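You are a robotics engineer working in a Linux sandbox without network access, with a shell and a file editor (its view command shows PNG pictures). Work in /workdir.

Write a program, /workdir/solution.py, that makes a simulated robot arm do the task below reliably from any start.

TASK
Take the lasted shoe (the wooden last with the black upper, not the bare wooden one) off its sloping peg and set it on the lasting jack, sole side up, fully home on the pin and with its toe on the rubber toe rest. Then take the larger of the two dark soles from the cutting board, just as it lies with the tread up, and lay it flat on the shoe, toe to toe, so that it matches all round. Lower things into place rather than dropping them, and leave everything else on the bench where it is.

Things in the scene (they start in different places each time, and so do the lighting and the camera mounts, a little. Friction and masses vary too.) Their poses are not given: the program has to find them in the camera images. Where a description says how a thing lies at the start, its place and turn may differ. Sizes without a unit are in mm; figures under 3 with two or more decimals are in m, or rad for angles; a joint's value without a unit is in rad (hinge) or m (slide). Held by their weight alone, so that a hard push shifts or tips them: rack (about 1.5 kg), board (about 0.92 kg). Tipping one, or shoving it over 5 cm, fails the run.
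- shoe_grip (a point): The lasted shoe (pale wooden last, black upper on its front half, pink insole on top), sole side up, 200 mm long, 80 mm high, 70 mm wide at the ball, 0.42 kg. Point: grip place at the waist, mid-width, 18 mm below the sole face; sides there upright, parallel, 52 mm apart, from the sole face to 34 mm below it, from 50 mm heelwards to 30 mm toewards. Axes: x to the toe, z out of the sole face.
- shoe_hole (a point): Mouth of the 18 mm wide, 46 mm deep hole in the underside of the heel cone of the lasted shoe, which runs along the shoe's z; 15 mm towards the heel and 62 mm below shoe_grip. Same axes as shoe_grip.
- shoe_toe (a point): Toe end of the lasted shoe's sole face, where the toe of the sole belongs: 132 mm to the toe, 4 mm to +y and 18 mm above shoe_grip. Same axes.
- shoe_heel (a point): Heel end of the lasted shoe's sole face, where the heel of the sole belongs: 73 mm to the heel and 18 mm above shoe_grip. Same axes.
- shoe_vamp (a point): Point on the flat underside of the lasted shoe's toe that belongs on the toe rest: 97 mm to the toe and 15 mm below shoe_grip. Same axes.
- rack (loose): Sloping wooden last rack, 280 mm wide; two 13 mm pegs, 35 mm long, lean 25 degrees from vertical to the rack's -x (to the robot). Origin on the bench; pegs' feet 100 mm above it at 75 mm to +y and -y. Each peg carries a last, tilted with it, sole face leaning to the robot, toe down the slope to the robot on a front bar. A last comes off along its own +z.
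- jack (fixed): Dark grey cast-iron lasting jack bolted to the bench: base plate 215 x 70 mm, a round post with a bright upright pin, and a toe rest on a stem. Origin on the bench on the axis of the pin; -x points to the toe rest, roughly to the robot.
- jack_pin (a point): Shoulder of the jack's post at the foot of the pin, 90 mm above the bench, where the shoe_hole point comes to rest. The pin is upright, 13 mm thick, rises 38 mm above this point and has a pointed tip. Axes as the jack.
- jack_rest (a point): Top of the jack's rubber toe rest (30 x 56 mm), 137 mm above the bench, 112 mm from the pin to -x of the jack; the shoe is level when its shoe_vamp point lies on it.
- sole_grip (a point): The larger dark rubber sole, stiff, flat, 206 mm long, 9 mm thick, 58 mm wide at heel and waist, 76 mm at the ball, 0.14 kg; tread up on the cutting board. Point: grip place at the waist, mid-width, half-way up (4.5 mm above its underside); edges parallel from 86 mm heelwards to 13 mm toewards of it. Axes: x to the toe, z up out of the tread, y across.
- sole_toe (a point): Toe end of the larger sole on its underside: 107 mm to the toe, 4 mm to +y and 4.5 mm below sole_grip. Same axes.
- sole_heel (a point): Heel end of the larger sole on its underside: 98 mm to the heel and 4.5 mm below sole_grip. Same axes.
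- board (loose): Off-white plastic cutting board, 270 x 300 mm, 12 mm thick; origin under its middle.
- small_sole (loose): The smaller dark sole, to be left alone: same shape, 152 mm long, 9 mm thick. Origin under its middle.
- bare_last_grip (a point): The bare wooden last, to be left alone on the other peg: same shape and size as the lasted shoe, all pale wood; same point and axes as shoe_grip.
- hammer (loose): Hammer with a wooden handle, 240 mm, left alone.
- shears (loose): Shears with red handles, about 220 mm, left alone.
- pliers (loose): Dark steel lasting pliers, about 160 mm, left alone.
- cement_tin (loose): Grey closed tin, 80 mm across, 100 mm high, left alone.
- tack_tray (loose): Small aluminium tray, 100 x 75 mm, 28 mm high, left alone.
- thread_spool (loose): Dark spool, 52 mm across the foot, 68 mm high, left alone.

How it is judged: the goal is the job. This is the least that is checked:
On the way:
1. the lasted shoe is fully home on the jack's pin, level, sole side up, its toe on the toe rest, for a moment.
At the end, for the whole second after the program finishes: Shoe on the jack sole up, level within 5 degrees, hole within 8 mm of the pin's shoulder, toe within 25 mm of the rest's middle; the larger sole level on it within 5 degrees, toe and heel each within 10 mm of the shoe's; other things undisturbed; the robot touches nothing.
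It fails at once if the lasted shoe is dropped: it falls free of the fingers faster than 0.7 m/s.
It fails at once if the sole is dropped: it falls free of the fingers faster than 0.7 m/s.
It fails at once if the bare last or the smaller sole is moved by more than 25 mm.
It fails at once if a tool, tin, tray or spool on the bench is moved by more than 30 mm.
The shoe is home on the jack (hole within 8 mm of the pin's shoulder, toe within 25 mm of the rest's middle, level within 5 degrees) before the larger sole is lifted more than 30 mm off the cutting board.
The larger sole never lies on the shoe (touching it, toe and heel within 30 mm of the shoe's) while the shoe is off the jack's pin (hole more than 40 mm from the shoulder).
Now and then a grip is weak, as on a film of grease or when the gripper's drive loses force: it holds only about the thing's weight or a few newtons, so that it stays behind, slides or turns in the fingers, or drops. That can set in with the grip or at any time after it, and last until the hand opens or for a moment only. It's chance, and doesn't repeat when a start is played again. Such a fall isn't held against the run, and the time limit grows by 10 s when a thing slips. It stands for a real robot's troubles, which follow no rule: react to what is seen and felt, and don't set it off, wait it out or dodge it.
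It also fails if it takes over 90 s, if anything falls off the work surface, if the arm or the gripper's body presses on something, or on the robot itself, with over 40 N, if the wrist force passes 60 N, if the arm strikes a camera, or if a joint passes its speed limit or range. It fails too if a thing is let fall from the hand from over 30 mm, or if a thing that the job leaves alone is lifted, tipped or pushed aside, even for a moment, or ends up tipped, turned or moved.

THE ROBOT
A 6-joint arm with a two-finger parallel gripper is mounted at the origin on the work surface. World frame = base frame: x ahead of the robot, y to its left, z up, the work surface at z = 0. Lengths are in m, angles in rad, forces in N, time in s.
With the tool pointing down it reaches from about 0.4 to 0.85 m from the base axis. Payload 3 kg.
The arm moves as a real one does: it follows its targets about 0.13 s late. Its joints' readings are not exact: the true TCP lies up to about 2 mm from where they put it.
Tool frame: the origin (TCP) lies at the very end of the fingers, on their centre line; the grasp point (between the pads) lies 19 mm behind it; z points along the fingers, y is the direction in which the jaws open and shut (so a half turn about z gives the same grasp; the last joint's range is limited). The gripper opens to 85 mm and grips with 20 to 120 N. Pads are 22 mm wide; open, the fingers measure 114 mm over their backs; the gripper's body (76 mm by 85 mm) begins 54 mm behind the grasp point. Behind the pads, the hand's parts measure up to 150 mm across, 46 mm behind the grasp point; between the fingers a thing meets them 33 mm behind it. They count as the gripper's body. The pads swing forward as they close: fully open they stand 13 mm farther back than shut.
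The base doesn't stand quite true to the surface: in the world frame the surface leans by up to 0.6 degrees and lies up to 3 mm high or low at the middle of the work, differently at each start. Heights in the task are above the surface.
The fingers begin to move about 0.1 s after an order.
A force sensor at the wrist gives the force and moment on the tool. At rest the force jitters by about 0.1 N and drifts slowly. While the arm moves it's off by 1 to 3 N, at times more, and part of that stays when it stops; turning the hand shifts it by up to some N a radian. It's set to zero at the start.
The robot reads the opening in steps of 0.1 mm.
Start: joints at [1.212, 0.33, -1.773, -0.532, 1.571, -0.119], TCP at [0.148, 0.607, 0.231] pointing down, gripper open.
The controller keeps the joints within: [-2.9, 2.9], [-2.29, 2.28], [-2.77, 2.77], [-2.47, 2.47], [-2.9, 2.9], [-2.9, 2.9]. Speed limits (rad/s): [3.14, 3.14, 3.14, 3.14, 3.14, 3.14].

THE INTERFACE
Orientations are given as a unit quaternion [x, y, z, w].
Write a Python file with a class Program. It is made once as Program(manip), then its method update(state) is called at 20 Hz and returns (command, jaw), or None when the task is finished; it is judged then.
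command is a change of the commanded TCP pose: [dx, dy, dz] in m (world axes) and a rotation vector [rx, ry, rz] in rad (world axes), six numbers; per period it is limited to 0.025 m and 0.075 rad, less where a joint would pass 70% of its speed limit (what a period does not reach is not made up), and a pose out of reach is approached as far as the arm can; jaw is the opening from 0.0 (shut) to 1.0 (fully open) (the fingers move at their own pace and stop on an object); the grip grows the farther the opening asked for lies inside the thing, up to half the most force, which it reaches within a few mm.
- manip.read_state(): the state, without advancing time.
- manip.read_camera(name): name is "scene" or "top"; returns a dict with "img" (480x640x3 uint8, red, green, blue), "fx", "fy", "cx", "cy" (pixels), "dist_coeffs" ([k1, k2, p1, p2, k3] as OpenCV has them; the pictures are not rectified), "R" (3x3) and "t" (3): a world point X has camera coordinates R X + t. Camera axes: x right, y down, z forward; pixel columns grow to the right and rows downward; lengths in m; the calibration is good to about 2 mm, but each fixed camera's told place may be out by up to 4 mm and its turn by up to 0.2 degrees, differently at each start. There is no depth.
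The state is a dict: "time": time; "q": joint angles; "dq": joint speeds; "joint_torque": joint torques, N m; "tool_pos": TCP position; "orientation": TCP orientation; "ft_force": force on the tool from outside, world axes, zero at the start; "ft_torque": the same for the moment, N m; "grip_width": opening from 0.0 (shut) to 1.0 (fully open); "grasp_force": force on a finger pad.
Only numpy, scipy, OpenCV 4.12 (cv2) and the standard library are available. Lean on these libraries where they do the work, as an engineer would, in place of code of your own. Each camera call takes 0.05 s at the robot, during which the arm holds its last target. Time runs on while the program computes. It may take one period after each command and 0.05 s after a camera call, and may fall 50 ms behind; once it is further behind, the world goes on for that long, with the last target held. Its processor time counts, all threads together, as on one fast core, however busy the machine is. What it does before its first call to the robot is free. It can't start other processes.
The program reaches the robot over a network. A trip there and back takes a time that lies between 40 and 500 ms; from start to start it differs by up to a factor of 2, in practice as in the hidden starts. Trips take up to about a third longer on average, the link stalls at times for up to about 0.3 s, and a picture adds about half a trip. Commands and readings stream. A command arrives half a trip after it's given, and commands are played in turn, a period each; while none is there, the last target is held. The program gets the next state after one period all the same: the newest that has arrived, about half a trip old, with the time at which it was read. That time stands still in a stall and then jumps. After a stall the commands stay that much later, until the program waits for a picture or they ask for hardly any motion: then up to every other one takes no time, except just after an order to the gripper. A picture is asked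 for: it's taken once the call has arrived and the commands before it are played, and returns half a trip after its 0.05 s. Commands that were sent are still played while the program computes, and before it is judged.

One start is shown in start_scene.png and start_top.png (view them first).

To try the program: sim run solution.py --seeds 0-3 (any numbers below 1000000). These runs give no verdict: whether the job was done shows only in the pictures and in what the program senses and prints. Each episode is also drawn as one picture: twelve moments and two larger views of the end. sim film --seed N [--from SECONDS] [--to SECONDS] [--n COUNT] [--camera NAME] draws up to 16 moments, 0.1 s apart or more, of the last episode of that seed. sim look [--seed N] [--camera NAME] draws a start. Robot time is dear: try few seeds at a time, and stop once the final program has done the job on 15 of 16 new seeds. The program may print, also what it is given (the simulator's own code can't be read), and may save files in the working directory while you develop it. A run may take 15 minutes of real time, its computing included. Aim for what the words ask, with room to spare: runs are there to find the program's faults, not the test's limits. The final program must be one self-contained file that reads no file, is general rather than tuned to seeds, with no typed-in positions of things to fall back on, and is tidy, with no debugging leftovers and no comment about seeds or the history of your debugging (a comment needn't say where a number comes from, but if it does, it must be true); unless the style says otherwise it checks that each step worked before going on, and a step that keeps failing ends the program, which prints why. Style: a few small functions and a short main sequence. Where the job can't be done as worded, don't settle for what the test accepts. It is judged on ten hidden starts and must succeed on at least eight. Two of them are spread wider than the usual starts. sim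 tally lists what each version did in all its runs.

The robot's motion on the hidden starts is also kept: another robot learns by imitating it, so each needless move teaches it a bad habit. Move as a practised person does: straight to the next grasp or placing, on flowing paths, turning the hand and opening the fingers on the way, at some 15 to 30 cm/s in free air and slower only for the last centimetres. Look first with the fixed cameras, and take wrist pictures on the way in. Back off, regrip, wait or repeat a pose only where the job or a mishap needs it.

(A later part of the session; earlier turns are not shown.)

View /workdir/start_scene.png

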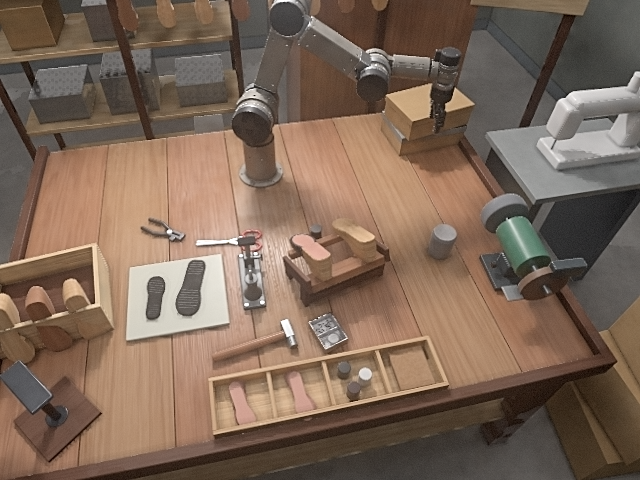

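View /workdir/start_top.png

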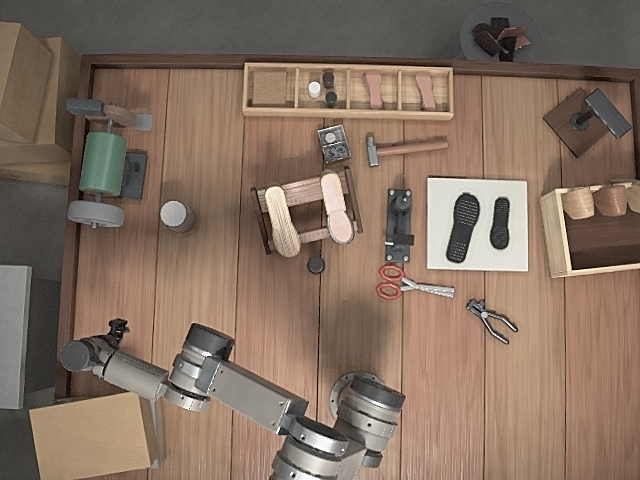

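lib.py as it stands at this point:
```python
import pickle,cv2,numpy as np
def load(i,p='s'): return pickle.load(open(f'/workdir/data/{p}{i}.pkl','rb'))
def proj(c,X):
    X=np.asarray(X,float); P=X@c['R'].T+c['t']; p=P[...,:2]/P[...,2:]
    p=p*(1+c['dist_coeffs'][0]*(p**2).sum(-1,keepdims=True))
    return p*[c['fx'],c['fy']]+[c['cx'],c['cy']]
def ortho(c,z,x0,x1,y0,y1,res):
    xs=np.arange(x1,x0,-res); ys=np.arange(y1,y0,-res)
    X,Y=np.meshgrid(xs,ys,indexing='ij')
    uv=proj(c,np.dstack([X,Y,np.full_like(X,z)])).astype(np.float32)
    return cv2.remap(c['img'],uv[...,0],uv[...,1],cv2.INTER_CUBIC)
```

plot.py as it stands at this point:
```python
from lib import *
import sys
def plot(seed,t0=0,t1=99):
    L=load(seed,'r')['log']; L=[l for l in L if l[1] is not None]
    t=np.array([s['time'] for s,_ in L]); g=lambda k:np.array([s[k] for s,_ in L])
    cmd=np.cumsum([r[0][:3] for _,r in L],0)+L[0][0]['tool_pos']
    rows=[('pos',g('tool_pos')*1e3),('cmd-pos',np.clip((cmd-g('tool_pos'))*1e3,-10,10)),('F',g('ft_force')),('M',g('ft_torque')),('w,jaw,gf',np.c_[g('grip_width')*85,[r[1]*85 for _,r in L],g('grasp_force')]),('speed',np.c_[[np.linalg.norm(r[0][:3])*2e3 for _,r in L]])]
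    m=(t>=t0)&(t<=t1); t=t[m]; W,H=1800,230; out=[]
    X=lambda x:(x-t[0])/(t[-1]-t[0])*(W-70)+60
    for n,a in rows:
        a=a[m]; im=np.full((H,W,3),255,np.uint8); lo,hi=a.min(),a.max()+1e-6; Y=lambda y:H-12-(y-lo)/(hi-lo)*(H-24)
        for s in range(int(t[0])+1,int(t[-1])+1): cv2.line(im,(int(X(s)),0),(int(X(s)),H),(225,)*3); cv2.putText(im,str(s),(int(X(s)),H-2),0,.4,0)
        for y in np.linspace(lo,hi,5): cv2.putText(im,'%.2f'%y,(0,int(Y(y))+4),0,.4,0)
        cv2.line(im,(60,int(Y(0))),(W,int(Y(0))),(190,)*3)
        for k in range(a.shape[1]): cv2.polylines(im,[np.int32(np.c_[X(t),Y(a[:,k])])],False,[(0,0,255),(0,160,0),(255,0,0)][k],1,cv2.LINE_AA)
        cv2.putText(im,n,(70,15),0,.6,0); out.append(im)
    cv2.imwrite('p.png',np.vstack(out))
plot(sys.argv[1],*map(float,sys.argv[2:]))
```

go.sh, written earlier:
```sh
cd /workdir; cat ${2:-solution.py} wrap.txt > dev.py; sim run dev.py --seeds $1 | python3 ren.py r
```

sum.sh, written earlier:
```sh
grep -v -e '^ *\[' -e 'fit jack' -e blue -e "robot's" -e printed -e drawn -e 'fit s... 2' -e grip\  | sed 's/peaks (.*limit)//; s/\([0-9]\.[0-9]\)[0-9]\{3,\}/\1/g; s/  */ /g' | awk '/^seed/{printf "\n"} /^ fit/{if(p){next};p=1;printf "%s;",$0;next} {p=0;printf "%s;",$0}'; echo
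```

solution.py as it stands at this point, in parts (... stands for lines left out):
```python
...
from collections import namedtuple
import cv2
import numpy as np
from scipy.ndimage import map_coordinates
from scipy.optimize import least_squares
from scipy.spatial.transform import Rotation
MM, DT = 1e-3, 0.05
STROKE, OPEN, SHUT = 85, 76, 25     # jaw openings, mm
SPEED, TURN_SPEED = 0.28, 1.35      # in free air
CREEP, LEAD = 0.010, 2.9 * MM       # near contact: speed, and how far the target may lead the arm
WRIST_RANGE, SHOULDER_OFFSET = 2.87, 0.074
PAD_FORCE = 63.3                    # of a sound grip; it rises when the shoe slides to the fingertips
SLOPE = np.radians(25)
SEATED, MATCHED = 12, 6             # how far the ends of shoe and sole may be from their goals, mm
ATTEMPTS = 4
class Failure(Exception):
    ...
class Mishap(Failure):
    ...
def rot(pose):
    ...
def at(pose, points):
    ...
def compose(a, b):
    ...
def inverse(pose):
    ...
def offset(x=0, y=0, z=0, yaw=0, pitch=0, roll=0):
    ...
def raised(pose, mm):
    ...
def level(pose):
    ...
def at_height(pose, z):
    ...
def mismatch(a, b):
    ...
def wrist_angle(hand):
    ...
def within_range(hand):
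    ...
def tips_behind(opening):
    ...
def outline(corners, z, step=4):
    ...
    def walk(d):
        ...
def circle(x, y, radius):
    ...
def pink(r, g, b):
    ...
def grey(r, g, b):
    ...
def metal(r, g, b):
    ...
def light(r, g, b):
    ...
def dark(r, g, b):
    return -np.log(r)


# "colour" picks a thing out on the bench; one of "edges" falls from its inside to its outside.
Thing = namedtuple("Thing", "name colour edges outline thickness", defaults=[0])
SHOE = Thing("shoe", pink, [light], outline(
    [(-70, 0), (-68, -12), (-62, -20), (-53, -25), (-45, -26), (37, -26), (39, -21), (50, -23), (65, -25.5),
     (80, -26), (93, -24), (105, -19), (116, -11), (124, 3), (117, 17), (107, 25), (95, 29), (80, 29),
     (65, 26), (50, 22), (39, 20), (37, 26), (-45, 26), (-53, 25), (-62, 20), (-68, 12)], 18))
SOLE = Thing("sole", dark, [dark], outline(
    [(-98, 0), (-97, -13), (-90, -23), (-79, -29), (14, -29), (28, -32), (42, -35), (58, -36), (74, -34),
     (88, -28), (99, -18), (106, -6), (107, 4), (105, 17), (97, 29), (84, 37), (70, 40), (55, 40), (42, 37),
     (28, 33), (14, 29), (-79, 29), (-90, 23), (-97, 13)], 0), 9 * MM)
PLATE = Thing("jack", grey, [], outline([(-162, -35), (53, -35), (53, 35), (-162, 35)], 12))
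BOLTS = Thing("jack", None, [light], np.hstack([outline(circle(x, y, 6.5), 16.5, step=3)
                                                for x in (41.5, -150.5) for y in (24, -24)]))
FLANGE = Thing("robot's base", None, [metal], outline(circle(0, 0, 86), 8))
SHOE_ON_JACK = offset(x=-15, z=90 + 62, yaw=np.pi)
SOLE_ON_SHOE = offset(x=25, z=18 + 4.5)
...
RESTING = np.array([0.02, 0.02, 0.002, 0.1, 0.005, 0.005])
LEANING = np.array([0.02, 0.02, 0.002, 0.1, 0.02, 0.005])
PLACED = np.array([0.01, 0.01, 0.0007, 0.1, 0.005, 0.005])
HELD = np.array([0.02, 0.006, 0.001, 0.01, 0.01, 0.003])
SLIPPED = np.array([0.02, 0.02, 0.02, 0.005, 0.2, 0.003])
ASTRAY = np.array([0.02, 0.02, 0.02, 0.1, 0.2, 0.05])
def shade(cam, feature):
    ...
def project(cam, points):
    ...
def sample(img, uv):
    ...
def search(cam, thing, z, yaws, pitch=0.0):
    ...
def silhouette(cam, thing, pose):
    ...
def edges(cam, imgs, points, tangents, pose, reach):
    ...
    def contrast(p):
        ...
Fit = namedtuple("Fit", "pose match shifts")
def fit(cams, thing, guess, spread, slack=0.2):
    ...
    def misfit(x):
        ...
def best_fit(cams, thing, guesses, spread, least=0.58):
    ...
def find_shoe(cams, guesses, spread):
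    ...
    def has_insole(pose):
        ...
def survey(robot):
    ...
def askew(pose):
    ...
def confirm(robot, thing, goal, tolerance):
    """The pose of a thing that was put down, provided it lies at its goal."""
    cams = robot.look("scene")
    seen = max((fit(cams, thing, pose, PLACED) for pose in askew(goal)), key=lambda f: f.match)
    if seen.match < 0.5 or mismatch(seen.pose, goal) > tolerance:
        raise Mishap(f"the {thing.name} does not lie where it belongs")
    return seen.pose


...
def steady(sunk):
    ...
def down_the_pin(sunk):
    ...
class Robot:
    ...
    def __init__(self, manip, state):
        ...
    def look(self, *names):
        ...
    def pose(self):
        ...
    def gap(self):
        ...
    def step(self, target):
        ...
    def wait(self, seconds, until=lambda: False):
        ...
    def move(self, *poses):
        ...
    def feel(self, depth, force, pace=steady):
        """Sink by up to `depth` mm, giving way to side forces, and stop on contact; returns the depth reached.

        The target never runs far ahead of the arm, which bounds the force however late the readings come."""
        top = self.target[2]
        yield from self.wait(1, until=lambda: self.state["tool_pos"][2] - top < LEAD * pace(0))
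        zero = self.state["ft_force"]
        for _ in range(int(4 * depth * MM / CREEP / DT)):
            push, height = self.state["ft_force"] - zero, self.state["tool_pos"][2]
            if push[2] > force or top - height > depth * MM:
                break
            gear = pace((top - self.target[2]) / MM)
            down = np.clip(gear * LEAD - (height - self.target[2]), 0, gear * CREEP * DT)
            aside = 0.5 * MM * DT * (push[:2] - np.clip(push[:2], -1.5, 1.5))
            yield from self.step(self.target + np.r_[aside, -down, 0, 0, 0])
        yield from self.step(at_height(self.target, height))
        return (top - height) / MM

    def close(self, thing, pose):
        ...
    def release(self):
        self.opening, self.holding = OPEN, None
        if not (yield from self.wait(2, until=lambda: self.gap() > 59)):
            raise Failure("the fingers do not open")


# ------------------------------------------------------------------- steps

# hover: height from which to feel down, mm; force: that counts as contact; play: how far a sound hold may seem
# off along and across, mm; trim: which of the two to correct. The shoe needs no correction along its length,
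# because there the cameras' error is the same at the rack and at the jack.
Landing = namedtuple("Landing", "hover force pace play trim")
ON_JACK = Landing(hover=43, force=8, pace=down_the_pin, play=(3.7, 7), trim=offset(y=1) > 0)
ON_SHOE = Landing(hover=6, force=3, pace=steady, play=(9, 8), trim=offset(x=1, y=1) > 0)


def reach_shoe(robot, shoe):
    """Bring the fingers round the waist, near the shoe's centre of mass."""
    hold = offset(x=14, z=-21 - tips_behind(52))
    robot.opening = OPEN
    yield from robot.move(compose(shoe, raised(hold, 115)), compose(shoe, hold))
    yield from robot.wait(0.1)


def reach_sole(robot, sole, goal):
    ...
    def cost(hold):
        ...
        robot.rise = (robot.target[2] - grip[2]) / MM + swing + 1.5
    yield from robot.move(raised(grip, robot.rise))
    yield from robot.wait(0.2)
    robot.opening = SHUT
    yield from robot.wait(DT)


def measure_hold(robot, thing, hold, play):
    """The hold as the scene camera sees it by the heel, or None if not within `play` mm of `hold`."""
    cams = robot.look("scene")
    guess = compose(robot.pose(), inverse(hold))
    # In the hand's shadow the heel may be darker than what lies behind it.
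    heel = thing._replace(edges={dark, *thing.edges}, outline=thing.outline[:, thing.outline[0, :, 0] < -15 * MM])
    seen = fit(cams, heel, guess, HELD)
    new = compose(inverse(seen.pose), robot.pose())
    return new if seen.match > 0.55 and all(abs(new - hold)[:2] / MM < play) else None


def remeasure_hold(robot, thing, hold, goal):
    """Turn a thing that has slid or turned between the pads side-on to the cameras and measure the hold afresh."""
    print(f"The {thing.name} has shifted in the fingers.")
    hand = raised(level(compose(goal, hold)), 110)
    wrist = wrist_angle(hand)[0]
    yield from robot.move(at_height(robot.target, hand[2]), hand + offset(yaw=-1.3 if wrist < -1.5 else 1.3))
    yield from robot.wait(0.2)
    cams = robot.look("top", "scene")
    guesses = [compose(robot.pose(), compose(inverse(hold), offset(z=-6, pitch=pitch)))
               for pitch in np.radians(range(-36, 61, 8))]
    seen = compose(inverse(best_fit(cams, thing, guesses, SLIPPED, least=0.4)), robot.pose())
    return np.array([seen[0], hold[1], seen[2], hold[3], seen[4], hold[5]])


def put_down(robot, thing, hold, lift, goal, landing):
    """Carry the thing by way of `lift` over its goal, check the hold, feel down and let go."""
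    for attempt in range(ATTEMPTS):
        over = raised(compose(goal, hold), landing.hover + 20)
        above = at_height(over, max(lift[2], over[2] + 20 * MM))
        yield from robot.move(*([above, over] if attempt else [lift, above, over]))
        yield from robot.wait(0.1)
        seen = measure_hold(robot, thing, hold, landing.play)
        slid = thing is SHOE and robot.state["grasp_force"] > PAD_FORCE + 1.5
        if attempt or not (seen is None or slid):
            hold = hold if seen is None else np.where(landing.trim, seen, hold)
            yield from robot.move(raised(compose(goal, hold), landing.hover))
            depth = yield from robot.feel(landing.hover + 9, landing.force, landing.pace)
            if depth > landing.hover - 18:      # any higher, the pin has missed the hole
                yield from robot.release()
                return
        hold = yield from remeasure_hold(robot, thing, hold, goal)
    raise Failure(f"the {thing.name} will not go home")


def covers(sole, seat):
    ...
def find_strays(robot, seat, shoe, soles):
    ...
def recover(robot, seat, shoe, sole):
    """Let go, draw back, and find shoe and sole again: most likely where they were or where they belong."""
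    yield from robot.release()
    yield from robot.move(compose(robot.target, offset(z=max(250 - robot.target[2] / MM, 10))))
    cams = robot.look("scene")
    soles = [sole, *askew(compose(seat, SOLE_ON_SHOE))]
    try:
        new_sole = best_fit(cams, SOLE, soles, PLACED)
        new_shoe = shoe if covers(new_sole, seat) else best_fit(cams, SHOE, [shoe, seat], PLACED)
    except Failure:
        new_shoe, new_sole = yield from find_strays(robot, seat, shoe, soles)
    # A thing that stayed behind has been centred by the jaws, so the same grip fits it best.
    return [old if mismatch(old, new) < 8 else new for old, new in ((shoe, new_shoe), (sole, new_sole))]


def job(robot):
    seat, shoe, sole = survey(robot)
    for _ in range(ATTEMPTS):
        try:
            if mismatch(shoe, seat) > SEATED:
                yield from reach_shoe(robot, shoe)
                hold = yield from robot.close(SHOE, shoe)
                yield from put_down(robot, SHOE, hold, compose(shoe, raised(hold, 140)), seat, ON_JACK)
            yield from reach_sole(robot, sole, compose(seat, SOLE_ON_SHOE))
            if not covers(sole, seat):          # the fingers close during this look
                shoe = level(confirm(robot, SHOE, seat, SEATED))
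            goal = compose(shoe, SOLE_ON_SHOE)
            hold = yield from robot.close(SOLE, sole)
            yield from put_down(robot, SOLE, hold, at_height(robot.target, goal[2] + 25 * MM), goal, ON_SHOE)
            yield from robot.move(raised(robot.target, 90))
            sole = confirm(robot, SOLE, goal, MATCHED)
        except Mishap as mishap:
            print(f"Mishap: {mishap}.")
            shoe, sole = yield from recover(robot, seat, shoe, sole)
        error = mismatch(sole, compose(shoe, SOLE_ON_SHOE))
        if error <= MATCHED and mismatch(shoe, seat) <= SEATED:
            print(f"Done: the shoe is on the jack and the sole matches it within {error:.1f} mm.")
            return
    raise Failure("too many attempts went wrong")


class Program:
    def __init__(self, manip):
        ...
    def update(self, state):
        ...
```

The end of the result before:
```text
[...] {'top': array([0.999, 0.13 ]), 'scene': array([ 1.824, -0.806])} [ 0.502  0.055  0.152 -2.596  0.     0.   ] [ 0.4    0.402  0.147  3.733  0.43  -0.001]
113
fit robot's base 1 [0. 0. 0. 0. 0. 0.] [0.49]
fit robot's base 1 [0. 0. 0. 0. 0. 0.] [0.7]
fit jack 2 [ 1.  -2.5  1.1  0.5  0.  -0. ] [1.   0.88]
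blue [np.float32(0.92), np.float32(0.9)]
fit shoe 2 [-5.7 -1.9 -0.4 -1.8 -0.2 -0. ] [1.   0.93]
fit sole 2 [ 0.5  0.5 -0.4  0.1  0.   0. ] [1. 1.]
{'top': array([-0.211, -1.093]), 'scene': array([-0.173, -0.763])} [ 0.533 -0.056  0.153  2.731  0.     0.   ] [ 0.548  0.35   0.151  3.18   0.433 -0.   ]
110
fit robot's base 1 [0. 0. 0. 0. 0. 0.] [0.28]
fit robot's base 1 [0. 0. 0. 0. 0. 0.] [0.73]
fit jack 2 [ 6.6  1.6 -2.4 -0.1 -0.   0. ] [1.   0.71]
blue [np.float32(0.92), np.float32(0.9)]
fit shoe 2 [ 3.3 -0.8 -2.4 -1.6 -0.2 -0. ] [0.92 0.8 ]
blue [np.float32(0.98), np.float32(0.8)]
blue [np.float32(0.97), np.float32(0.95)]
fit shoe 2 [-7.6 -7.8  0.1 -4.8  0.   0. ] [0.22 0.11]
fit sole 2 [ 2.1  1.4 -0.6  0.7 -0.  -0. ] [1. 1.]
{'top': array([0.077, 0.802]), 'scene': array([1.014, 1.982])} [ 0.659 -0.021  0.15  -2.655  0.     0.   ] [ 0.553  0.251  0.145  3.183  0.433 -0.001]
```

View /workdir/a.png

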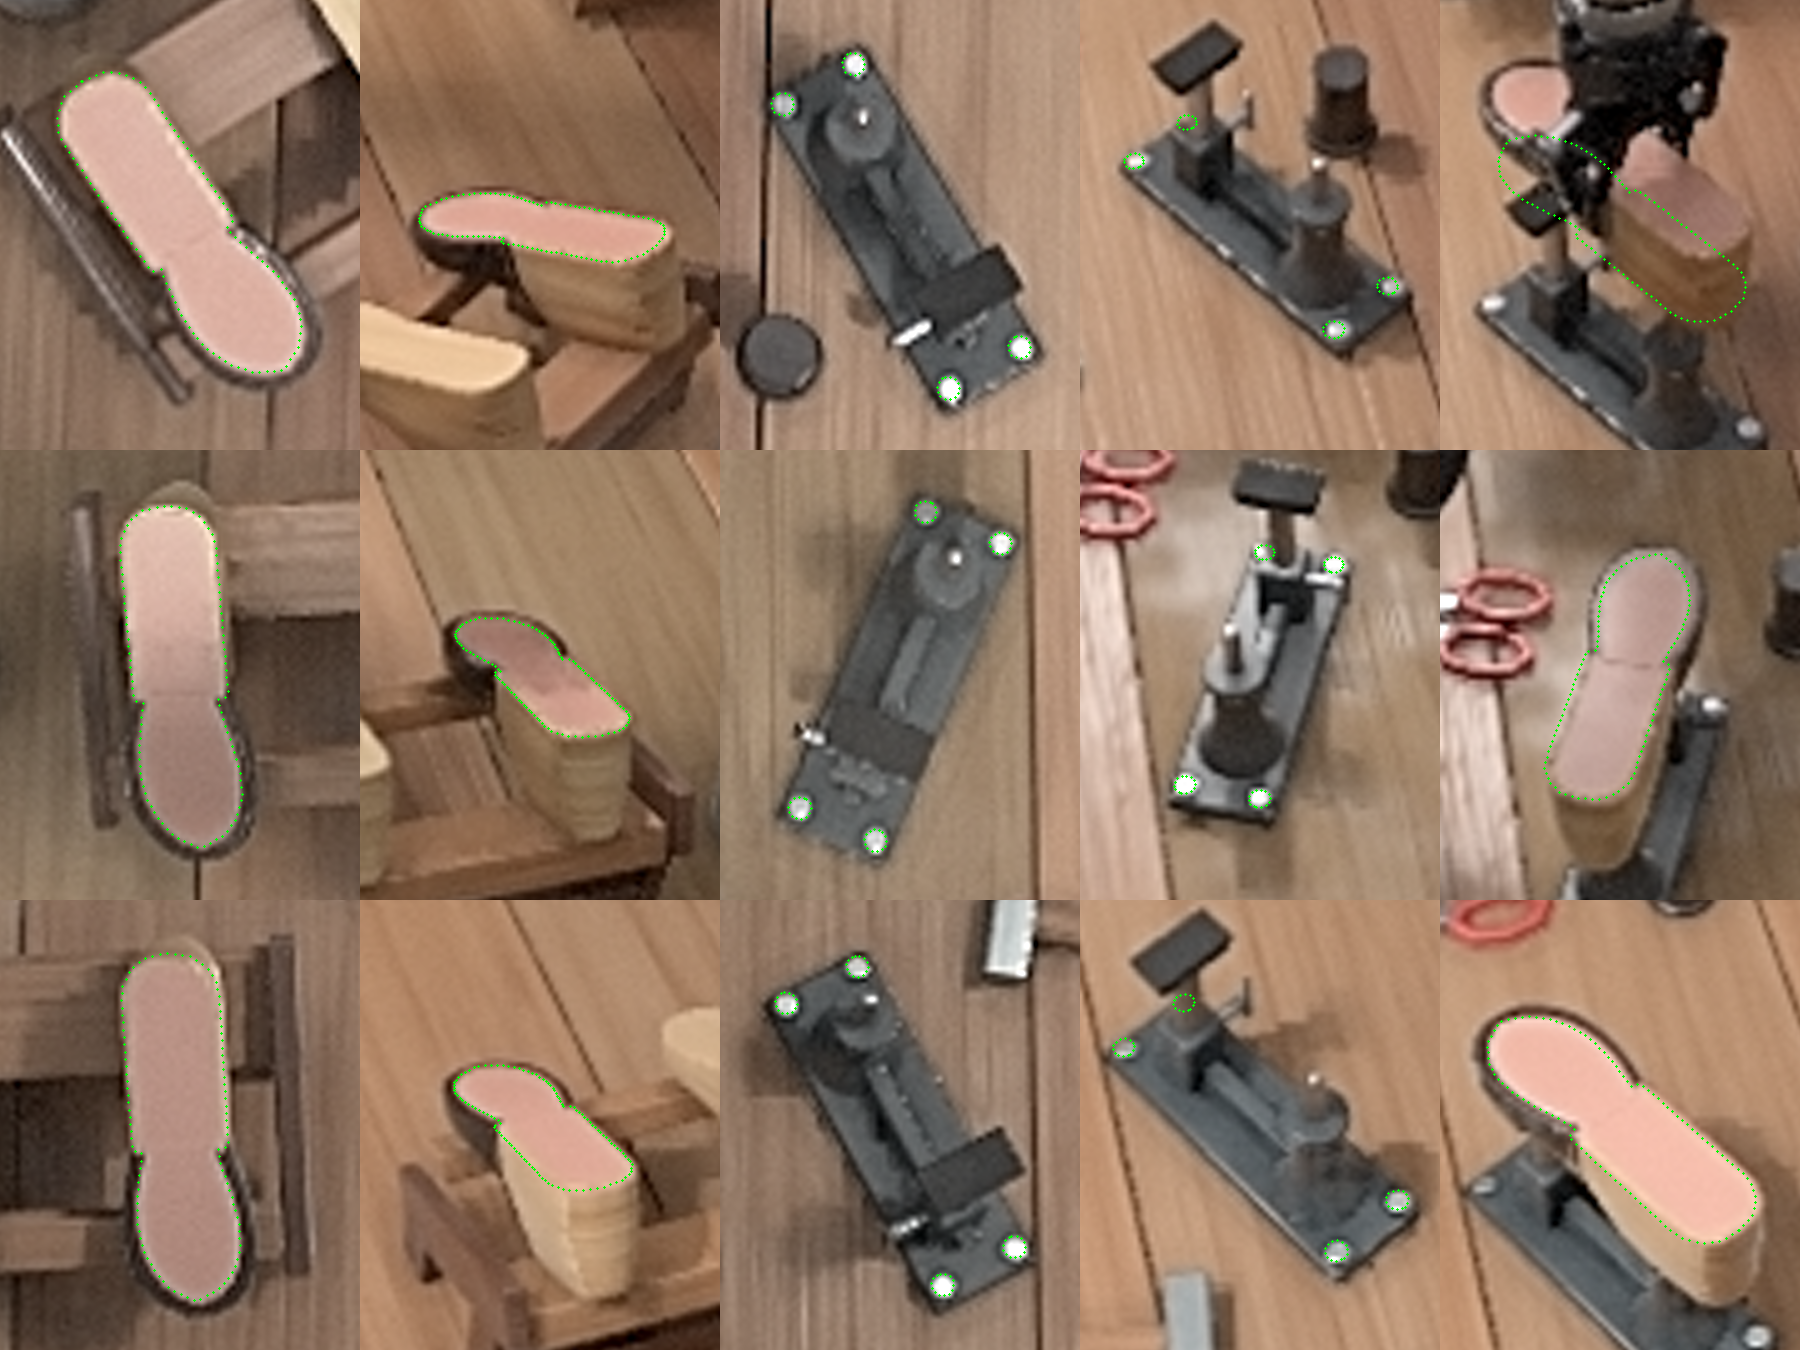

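```bash
cd /workdir; cat > t10.py <<'E'
import solution as S
from solution import *
from lib import load
np.set_printoptions(precision=1,suppress=True,linewidth=250)
class M:
    def __init__(s,P): s.P=P
    def read_camera(s,n): return s.P[n!='top'][2]
    def read_state(s): return s.P[1][3]
D=[]
ids=[2,3,4,5,6,8,9,10,11,12,13,14,15,18,*range(100,109),110,111,112,113]
for i in ids:
    L=load(i,'r');r=Robot(M(L['pics']),L['log'][0][0]);seat,shoe,sole=survey(r)
    C=[dict(c,shift=r.shifts[n]) for n,k,c,st in L['pics']]
    k=[j for j,p in enumerate(L['pics']) if p[3]['tool_pos'][2]<.03][0]
    r.state=next(s for s,_ in L['log'] if s['grasp_force']>30);hold=compose(inverse(shoe),r.pose());r.state=L['pics'][2][3]
    D.append((C[:2],shoe,C[k],seat,C[2],compose(r.pose(),inverse(hold))))
rosy=lambda r,g,b:(r+1.6*b-2.2*g)/50
rosy2=lambda r,g,b:(r+1.0*b-1.7*g)/35
rosy3=lambda r,g,b:(r+.6*b-1.4*g)/35
print(np.array(ids,float))
for n,E in dict(light=[light],rosy=[rosy],rosy2=[rosy2],lr=[light,rosy2],r13=[rosy,rosy3]).items():
    T=SHOE._replace(edges=E);H=T._replace(edges=E+[dark],outline=SHOE.outline[:,SHOE.outline[0,:,0]<-15*MM]);R=[]
    for cams,shoe,c,seat,h,g in D:
        a=fit(cams,T,shoe,LEANING);b=max((fit([c],T,p,PLACED) for p in askew(seat)),key=lambda f:f.match);e=max(fit(cams[1:],T,p,PLACED).match for p in askew(seat));f=fit([h],H,g,HELD)
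        R.append([a.match*100,(a.pose-shoe)[0]*1e3,(a.pose-shoe)[2]*1e3,b.match*100,mismatch(b.pose,seat),(b.pose-seat)[0]*1e3,e*100,f.match*100,*(f.pose-g)[:2]*1e3])
    R=np.array(R);print(n,'survey m,dx,dz | jack m,mis,dx | absent | heel m,x,y');print(' mean',R.mean(0));print(' std ',R.std(0));print(' min ',R.min(0));print(' max ',R.max(0));print(' 113 ',R[-1])
E
python3 t10.py
```

```text
[  2.   3.   4.   5.   6.   8.   9.  10.  11.  12.  13.  14.  15.  18. 100. 101. 102. 103. 104. 105. 106. 107. 108. 110. 111. 112. 113.]
light survey m,dx,dz | jack m,mis,dx | absent | heel m,x,y
 mean [93.9 -0.1 -0.5 93.2  3.3  1.6 28.4 86.3 -1.   1. ]
 std  [ 5.3  0.2  0.5 11.5  3.6  1.2  7.8 13.   2.5  1.5]
 min  [ 78.9  -0.5  -1.3  50.    1.   -0.1  15.8  61.1 -11.4  -1.6]
 max  [100.    0.2   0.6 100.   20.9   4.5  49.1 100.    2.9   4.3]
 113  [96.5 -0.1 -0.2 50.  20.9  2.4 24.6 75.  -2.4  4.3]
rosy survey m,dx,dz | jack m,mis,dx | absent | heel m,x,y
 mean [96.2 -0.3 -0.4 94.9  2.7  1.3 27.2 88.7 -1.7  1. ]
 std  [ 4.4  0.2  0.5 10.4  1.6  1.3  7.7 12.4  2.4  1.6]
 min  [ 79.8  -0.8  -1.2  55.3   1.   -0.6  14.   61.1 -12.   -1.6]
 max  [100.    0.1   0.7 100.    8.7   4.2  41.2 100.    2.2   5. ]
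 113  [96.5 -0.3 -0.2 55.3  4.5  0.6 23.7 69.4 -2.3  5. ]
rosy2 survey m,dx,dz | jack m,mis,dx | absent | heel m,x,y
 mean [96.4 -0.2 -0.4 94.9  3.1  1.5 28.3 89.3 -1.7  1. ]
 std  [ 4.   0.2  0.5  9.9  3.4  1.3  7.7 12.5  2.4  1.6]
 min  [ 82.5  -0.5  -1.3  56.1   1.1  -0.4  16.7  58.3 -11.9  -2.2]
 max  [100.    0.1   0.7 100.   19.5   4.2  41.2 100.    2.3   3.7]
 113  [96.5 -0.2 -0.2 56.1 19.5  2.6 23.7 58.3 -3.2  3.7]
lr survey m,dx,dz | jack m,mis,dx | absent | heel m,x,y
 mean [96.1 -0.2 -0.3 94.6  3.2  1.5 31.4 89.5 -1.7  1. ]
 std  [ 4.4  0.2  0.5  9.9  3.6  1.3  8.6 12.5  2.5  1.6]
 min  [ 79.8  -0.5  -1.1  56.1   0.9  -0.5  15.8  58.3 -11.9  -2.2]
 max  [100.    0.2   0.7 100.   19.5   4.3  49.1 100.    2.3   3.7]
 113  [96.5 -0.2 -0.2 56.1 19.5  2.6 24.6 58.3 -3.2  3.7]
r13 survey m,dx,dz | jack m,mis,dx | absent | heel m,x,y
 mean [96.1 -0.3 -0.4 94.5  2.6  1.3 28.9 89.4 -1.6  1. ]
 std  [ 4.8  0.2  0.5 10.3  1.5  1.3  6.6 11.3  2.5  1.7]
 min  [ 79.8  -0.6  -1.2  55.3   1.   -0.5  19.3  61.1 -12.   -1.9]
 max  [100.    0.1   0.7 100.    8.6   4.1  40.4 100.    2.2   5. ]
 113  [96.5 -0.3 -0.2 55.3  4.5  0.6 23.7 69.4 -2.3  5. ]
```

```bash
cd /workdir; python3 - <<'E'
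s=open('t10.py').read()
s=s[:s.index("rosy=lambda")]+'''
rosy=lambda r,g,b:(r+1.6*b-2.2*g)/50
red=lambda r,g,b:(r-g)/25
mag=lambda r,g,b:(r+b-2*g)/22
mag2=lambda r,g,b:(r+b-1.9*g)/22
hard=[k for k,d in enumerate(D) if fit([d[2]],SHOE,d[3],PLACED).match<.88];print([ids[k] for k in hard])
o=[]
for n,E in dict(rosy=[rosy],mag=[mag],mag2=[mag2],rr=[rosy,red],rm=[rosy,mag],rd=[rosy,dark],rrd=[rosy,red,dark]).items():
    T=SHOE._replace(edges=E);R=[];row=[]
    for k,(cams,shoe,c,seat,h,g) in enumerate(D):
        b=max((fit([c],T,p,PLACED) for p in askew(seat)),key=lambda f:f.match);e=max(fit(cams[1:],T,p,PLACED).match for p in askew(seat))
        R.append([b.match*100,mismatch(b.pose,seat),e*100])
        if k in hard and n in('rosy','rm','rrd'):
            f=6;im=cv2.resize(c['img'],None,fx=f,fy=f,interpolation=cv2.INTER_CUBIC)[...,::-1].copy();uv=project(c,at(b.pose,T.outline[0]))*f+2.5
            for u in uv: cv2.circle(im,tuple(map(int,u)),1,(0,255,0),-1)
            u,v=uv.mean(0).astype(int);row.append(im[v-200:v+200,u-140:u+140])
    if row:o.append(np.hstack(row))
    R=np.array(R);print(n,R.mean(0),R.max(0),R[hard,0],R[hard,1])
cv2.imwrite('a.png',np.vstack(o))
'''
open('t11.py','w').write(s)
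E
python3 t11.py
```

View /workdir/a.png

```text
[8, 11, 18, 101, 107, 113]
rosy [94.9  2.7 27.2] [100.    8.7  41.2] [86.8 86.8 91.2 92.1 66.7 55.3] [5.4 2.6 2.3 2.3 8.7 4.5]
mag [73.   3.1 13.9] [86.   6.8 25.4] [64.  81.6 60.5 67.5 71.9 72.8] [6.  3.1 0.9 2.5 2.5 2.1]
mag2 [95.2  2.2 22.9] [100.    4.6  37.7] [94.7 85.1 95.6 98.2 76.3 57. ] [4.6 1.3 1.7 2.4 2.9 3.7]
rr [94.   2.7 30.8] [100.    9.4  42.1] [86.8 81.6 91.2 86.8 70.2 53.5] [4.9 1.1 2.2 2.3 9.4 5.6]
rm [93.6  2.9 28.4] [100.    7.8  40.4] [90.4 81.6 91.2 86.8 74.6 64. ] [5.2 1.4 2.3 2.5 7.8 6. ]
rd [94.4  2.6 44.7] [100.    8.9  54.4] [87.7 86.  91.2 92.1 66.7 52.6] [5.5 1.9 2.3 2.3 8.9 3.7]
rrd [93.5  2.7 43.8] [100.    9.6  54.4] [86.8 82.5 91.2 86.8 69.3 51.8] [4.9 0.4 2.2 2.3 9.6 5.7]
```

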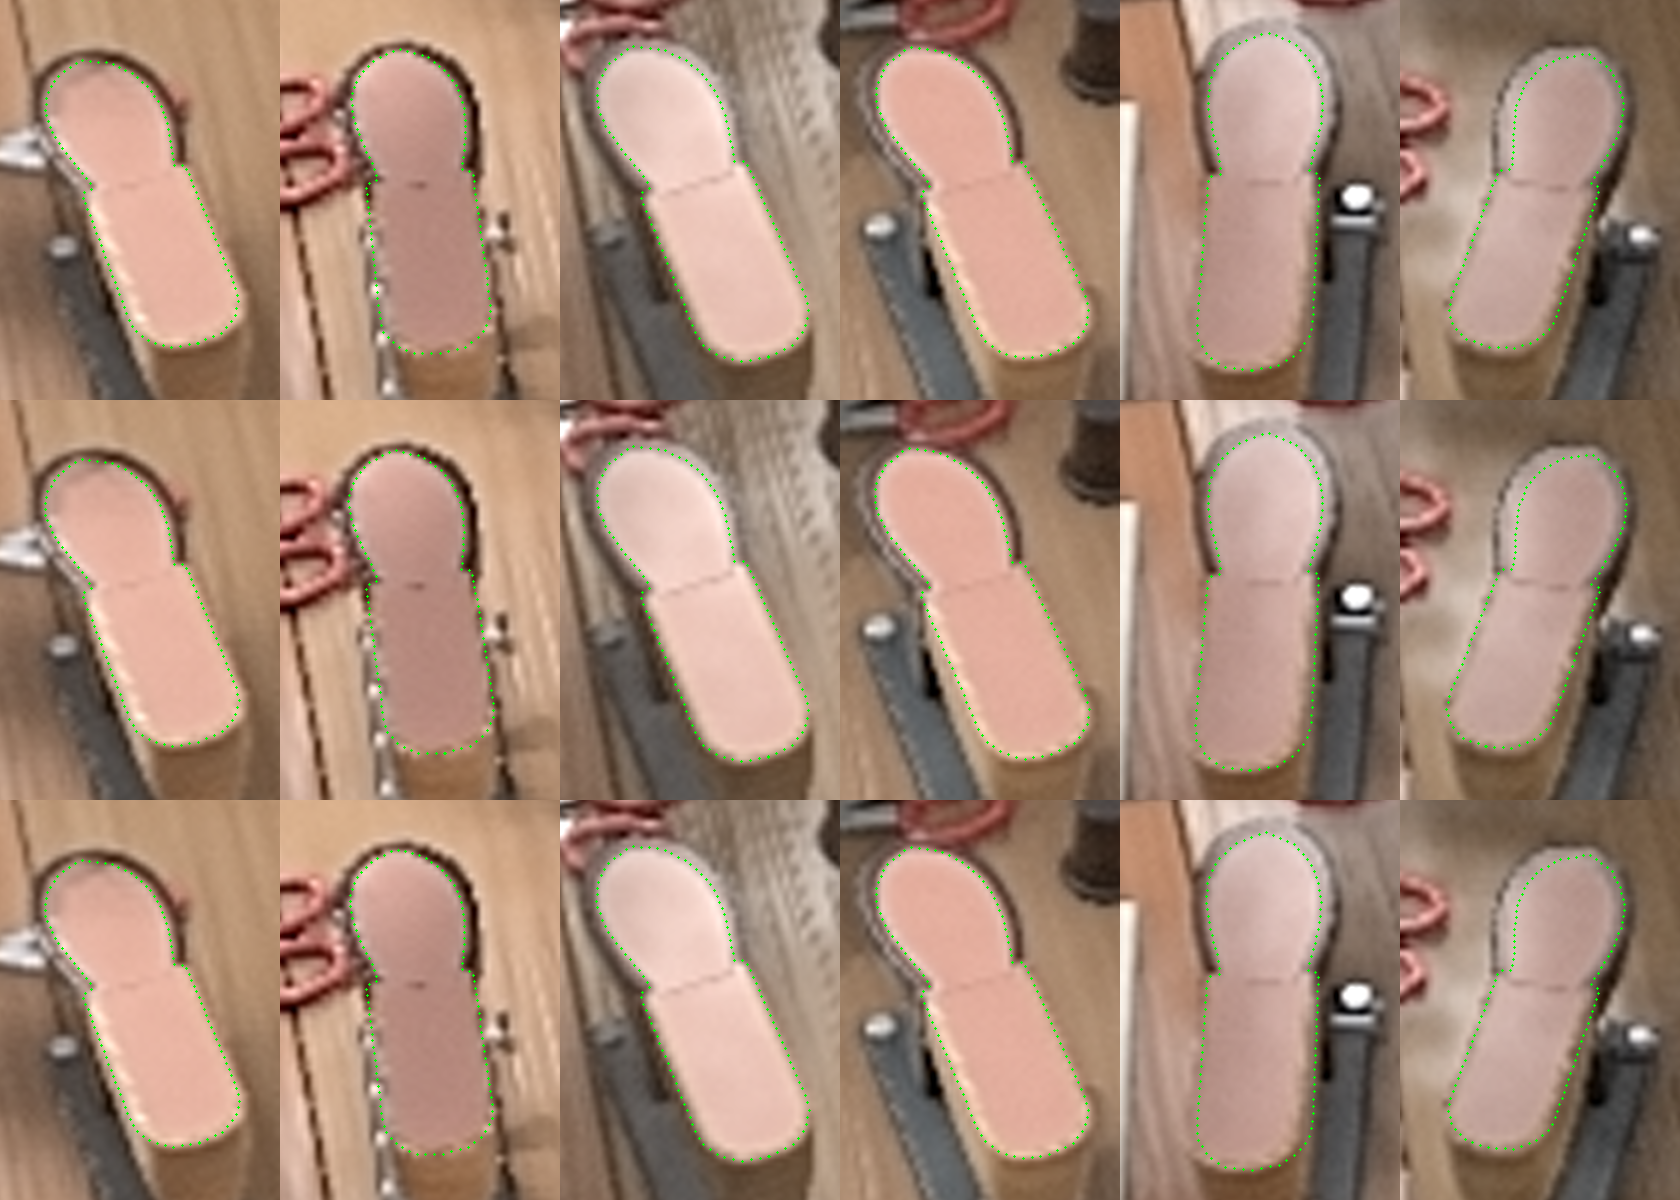

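```bash
cd /workdir; sed -i 's/^for n,E in dict(.*/mag2=lambda r,g,b:(r+b-1.9*g)\/22\nmag3=lambda r,g,b:(r+1.1*b-2*g)\/24\nhalf=lambda r,g,b:b\/200\nfor n,E in dict(mag2=[mag2],mag3=[mag3],mh=[mag2,half]).items():/' t10.py; python3 t10.py
```

```text
[  2.   3.   4.   5.   6.   8.   9.  10.  11.  12.  13.  14.  15.  18. 100. 101. 102. 103. 104. 105. 106. 107. 108. 110. 111. 112. 113.]
mag2 survey m,dx,dz | jack m,mis,dx | absent | heel m,x,y
 mean [95.7 -0.7 -0.3 95.2  2.2  0.9 22.9 84.6 -3.4  0.6]
 std  [ 4.2  0.4  0.5  9.2  0.8  1.3  8.4 12.9  2.5  1.7]
 min  [ 82.5  -1.8  -1.6  57.    0.9  -1.3   7.9  55.6 -13.5  -3.1]
 max  [ 99.6  -0.2   0.9 100.    4.6   3.8  37.7 100.   -0.4   3.5]
 113  [96.5 -0.6  0.1 57.   3.7  0.1 16.7 55.6 -4.4  3.5]
mag3 survey m,dx,dz | jack m,mis,dx | absent | heel m,x,y
 mean [95.4 -0.8 -0.2 94.6  2.2  0.7 21.  86.2 -3.4  0.7]
 std  [ 4.3  0.4  0.5  9.5  0.8  1.3  8.  12.1  2.7  1.7]
 min  [ 82.   -2.   -1.6  56.1   0.8  -1.2   7.   61.1 -13.6  -3.2]
 max  [ 99.6  -0.2   1.  100.    4.3   3.6  36.8 100.    0.9   3.3]
 113  [96.9 -0.7  0.1 56.1  3.  -1.1 16.7 63.9 -4.7  3. ]
mh survey m,dx,dz | jack m,mis,dx | absent | heel m,x,y
 mean [96.5 -0.7 -0.2 95.4  2.2  0.8 25.7 85.2 -3.4  0.6]
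 std  [ 3.8  0.4  0.5  9.3  1.   1.3  7.1 12.7  2.5  1.8]
 min  [ 83.8  -1.8  -1.4  57.    0.6  -1.2  11.4  55.6 -13.5  -3.7]
 max  [100.   -0.1   0.9 100.    4.8   3.9  37.7 100.   -0.4   3.5]
 113  [97.4 -0.5  0.  57.   4.3  0.7 20.2 55.6 -4.4  3.5]
```

```bash
cd /workdir; python3 - <<'E'
s=open('solution_dbg.py').read()
def rep(a,b):
    global s
    assert s.count(a)==1,(a,s.count(a)); s=s.replace(a,b)
def between(a,b,new):
    global s
    i=s.index(a); j=s.index(b,i); s=s[:i]+new+s[j:]
rep('def grey(','''def rosy(r, g, b):
    return (r + b - 1.9 * g) / 22


def grey(''')
rep('SOLE = Thing(','INSOLE = SHOE._replace(edges=[rosy])    # goes by hue alone, so that glare does not fool a single camera\nSOLE = Thing(')
between('''    cams = robot.look("scene")
    seen = max((fit''','    print("confirm"','''    fits = []
    for name in ("scene", "top"):
        cams = robot.look(name)
        fits += [fit(cams, thing, pose, PLACED) for pose in askew(goal)]
        seen = max(fits, key=lambda f: f.match)
        if seen.match > 0.7:
            break
''')
rep('provided it lies at its goal."""','provided it lies at its goal. In doubt, both cameras are asked."""')
rep('print("confirm", mismatch(seen.pose, goal))','print("confirm", mismatch(seen.pose, goal), len(fits), round(seen.match,2))')
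rep('confirm(robot, SHOE, seat','confirm(robot, INSOLE, seat')
rep('best_fit(cams, SHOE, [shoe, seat], PLACED)','best_fit(cams, INSOLE, [shoe, seat], PLACED)')
between('            push, height = self.state','            aside =','''            push, height = self.state["ft_force"] - zero, self.state["tool_pos"][2]
            side = np.linalg.norm(push[:2])
            wedged = side > max(5, 0.8 * push[2])
            if (push[2] > force and not wedged) or np.linalg.norm(push) > 25 or top - height > depth * MM:
                break
            gear = 0.4 if wedged else pace((top - self.target[2]) / MM)
            down = np.clip(gear * LEAD - (height - self.target[2]), 0, gear * CREEP * DT)
''')
between('# hover: height','def reach_shoe(','''# hover: height from which to feel down, mm; force: that counts as contact; play: how far a sound hold may seem
# off in world x and y, mm; trim: the share of that to correct. The scene camera cannot tell x from height,
# so x counts in full only for the sole, whose height has been felt on the board.
Landing = namedtuple("Landing", "hover force pace play trim")
ON_JACK = Landing(hover=43, force=8, pace=down_the_pin, play=(6.5, 7), trim=(0.3, 1))
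ON_SHOE = Landing(hover=6, force=3, pace=steady, play=(9, 8), trim=(1, 1))


''')
rep('def measure_hold(robot, thing, hold, play):','def measure_hold(robot, thing, hold, landing):')
rep('or None if not within `play` mm of `hold`.','or None if the thing seems to have shifted.')
between('    new = compose(inverse(seen.pose)','def remeasure_hold(','''    error = (seen.pose - guess)[:2]
    print("hold", np.round(error * 1e3, 1), round(seen.match, 2)) #DBG
    if seen.match < 0.55 or any(abs(error) / MM > landing.play):
        return None
    return compose(inverse(guess + np.r_[error * landing.trim, 0, 0, 0, 0]), robot.pose())


''')
rep('hold, landing.play)','hold, landing)')
rep('np.where(landing.trim, seen, hold)','seen')
open('solution_dbg.py','w').write(s)
open('solution.py','w').write(''.join(l for l in s.splitlines(True) if '#DBG' not in l))
E
bash go.sh 109,110,113,107 solution_dbg.py 2>&1 | grep -v ' fit '| bash sum.sh; sim tally | tail -2; python3 plot.py 109
```

View /workdir/p.png

```text

seed 109: ran (27.38 s, 0.66 s of it while the program computed); : {'wrist_N': 25.12, 'joint_speed': 0.55}; hold [4. 1.] 0.81; feel 12.35 52 40.1 [1.4 5.6 8.2]; feel 17.3 16 4.8 [-3.3 2.2 8.4]; confirm 5.9 3 0.99; hold [-2. -0.9] 0.94; feel 24.2 15 5.8 [-0.1 -0.1 4.1]; confirm 3.5 3 0.93; Done: the shoe is on the jack and the sole matches it within 3.6 mm.;
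seed 110: ran (25.45 s, 0.71 s of it while the program computed); : {'wrist_N': 23.63, 'joint_speed': 0.29}; hold [2.9 3. ] 1.0; feel 11.3 52 42.3 [-2.9 0.3 8.8]; feel 16.4 16 5.6 [-4.5 3.3 10.3]; confirm 1.8 3 1.0; hold [2.1 3.4] 1.0; feel 22.35 15 4.9 [-3.4 -0.2 6.3]; confirm 1.9 3 0.87; Done: the shoe is on the jack and the sole matches it within 1.9 mm.;
seed 113: ran (26.65 s, 0.72 s of it while the program computed); : {'wrist_N': 21.79, 'joint_speed': 0.32}; hold [-3.2 4.1] 0.72; feel 12.575 52 45.0 [-3.1 0.1 8.1]; feel 17.3 16 8.3 [-3.7 1.4 6.8]; confirm 2.9 6 0.93; hold [-0. 1.9] 1.0; feel 23.3 15 5.5 [-2.6 0.0 6.1]; confirm 2.7 3 0.74; Done: the shoe is on the jack and the sole matches it within 2.8 mm.;
seed 107: ran (27.32 s, 0.73 s of it while the program computed); : {'wrist_N': 22.19, 'joint_speed': 0.4}; hold [0.3 0.6] 0.61; feel 12.7 52 44.6 [-2.0 1.6 9.0]; feel 17.8 16 7.0 [-0.7 0.2 4.5]; confirm 4.4 3 0.75; hold [1.1 0.3] 0.98; feel 24.1 15 7.2 [-2.3 0.6 5.3]; confirm 1.9 3 0.83; Done: the shoe is on the jack and the sole matches it within 2.0 mm.;4 run;
version 15, dev.py: 4 runs, on seeds 107,109-110,113; peak wrist force 25 N, highest fall 0 mm, largest shift of a thing to be left alone 1 mm
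The program as it stands hasn't run.
```

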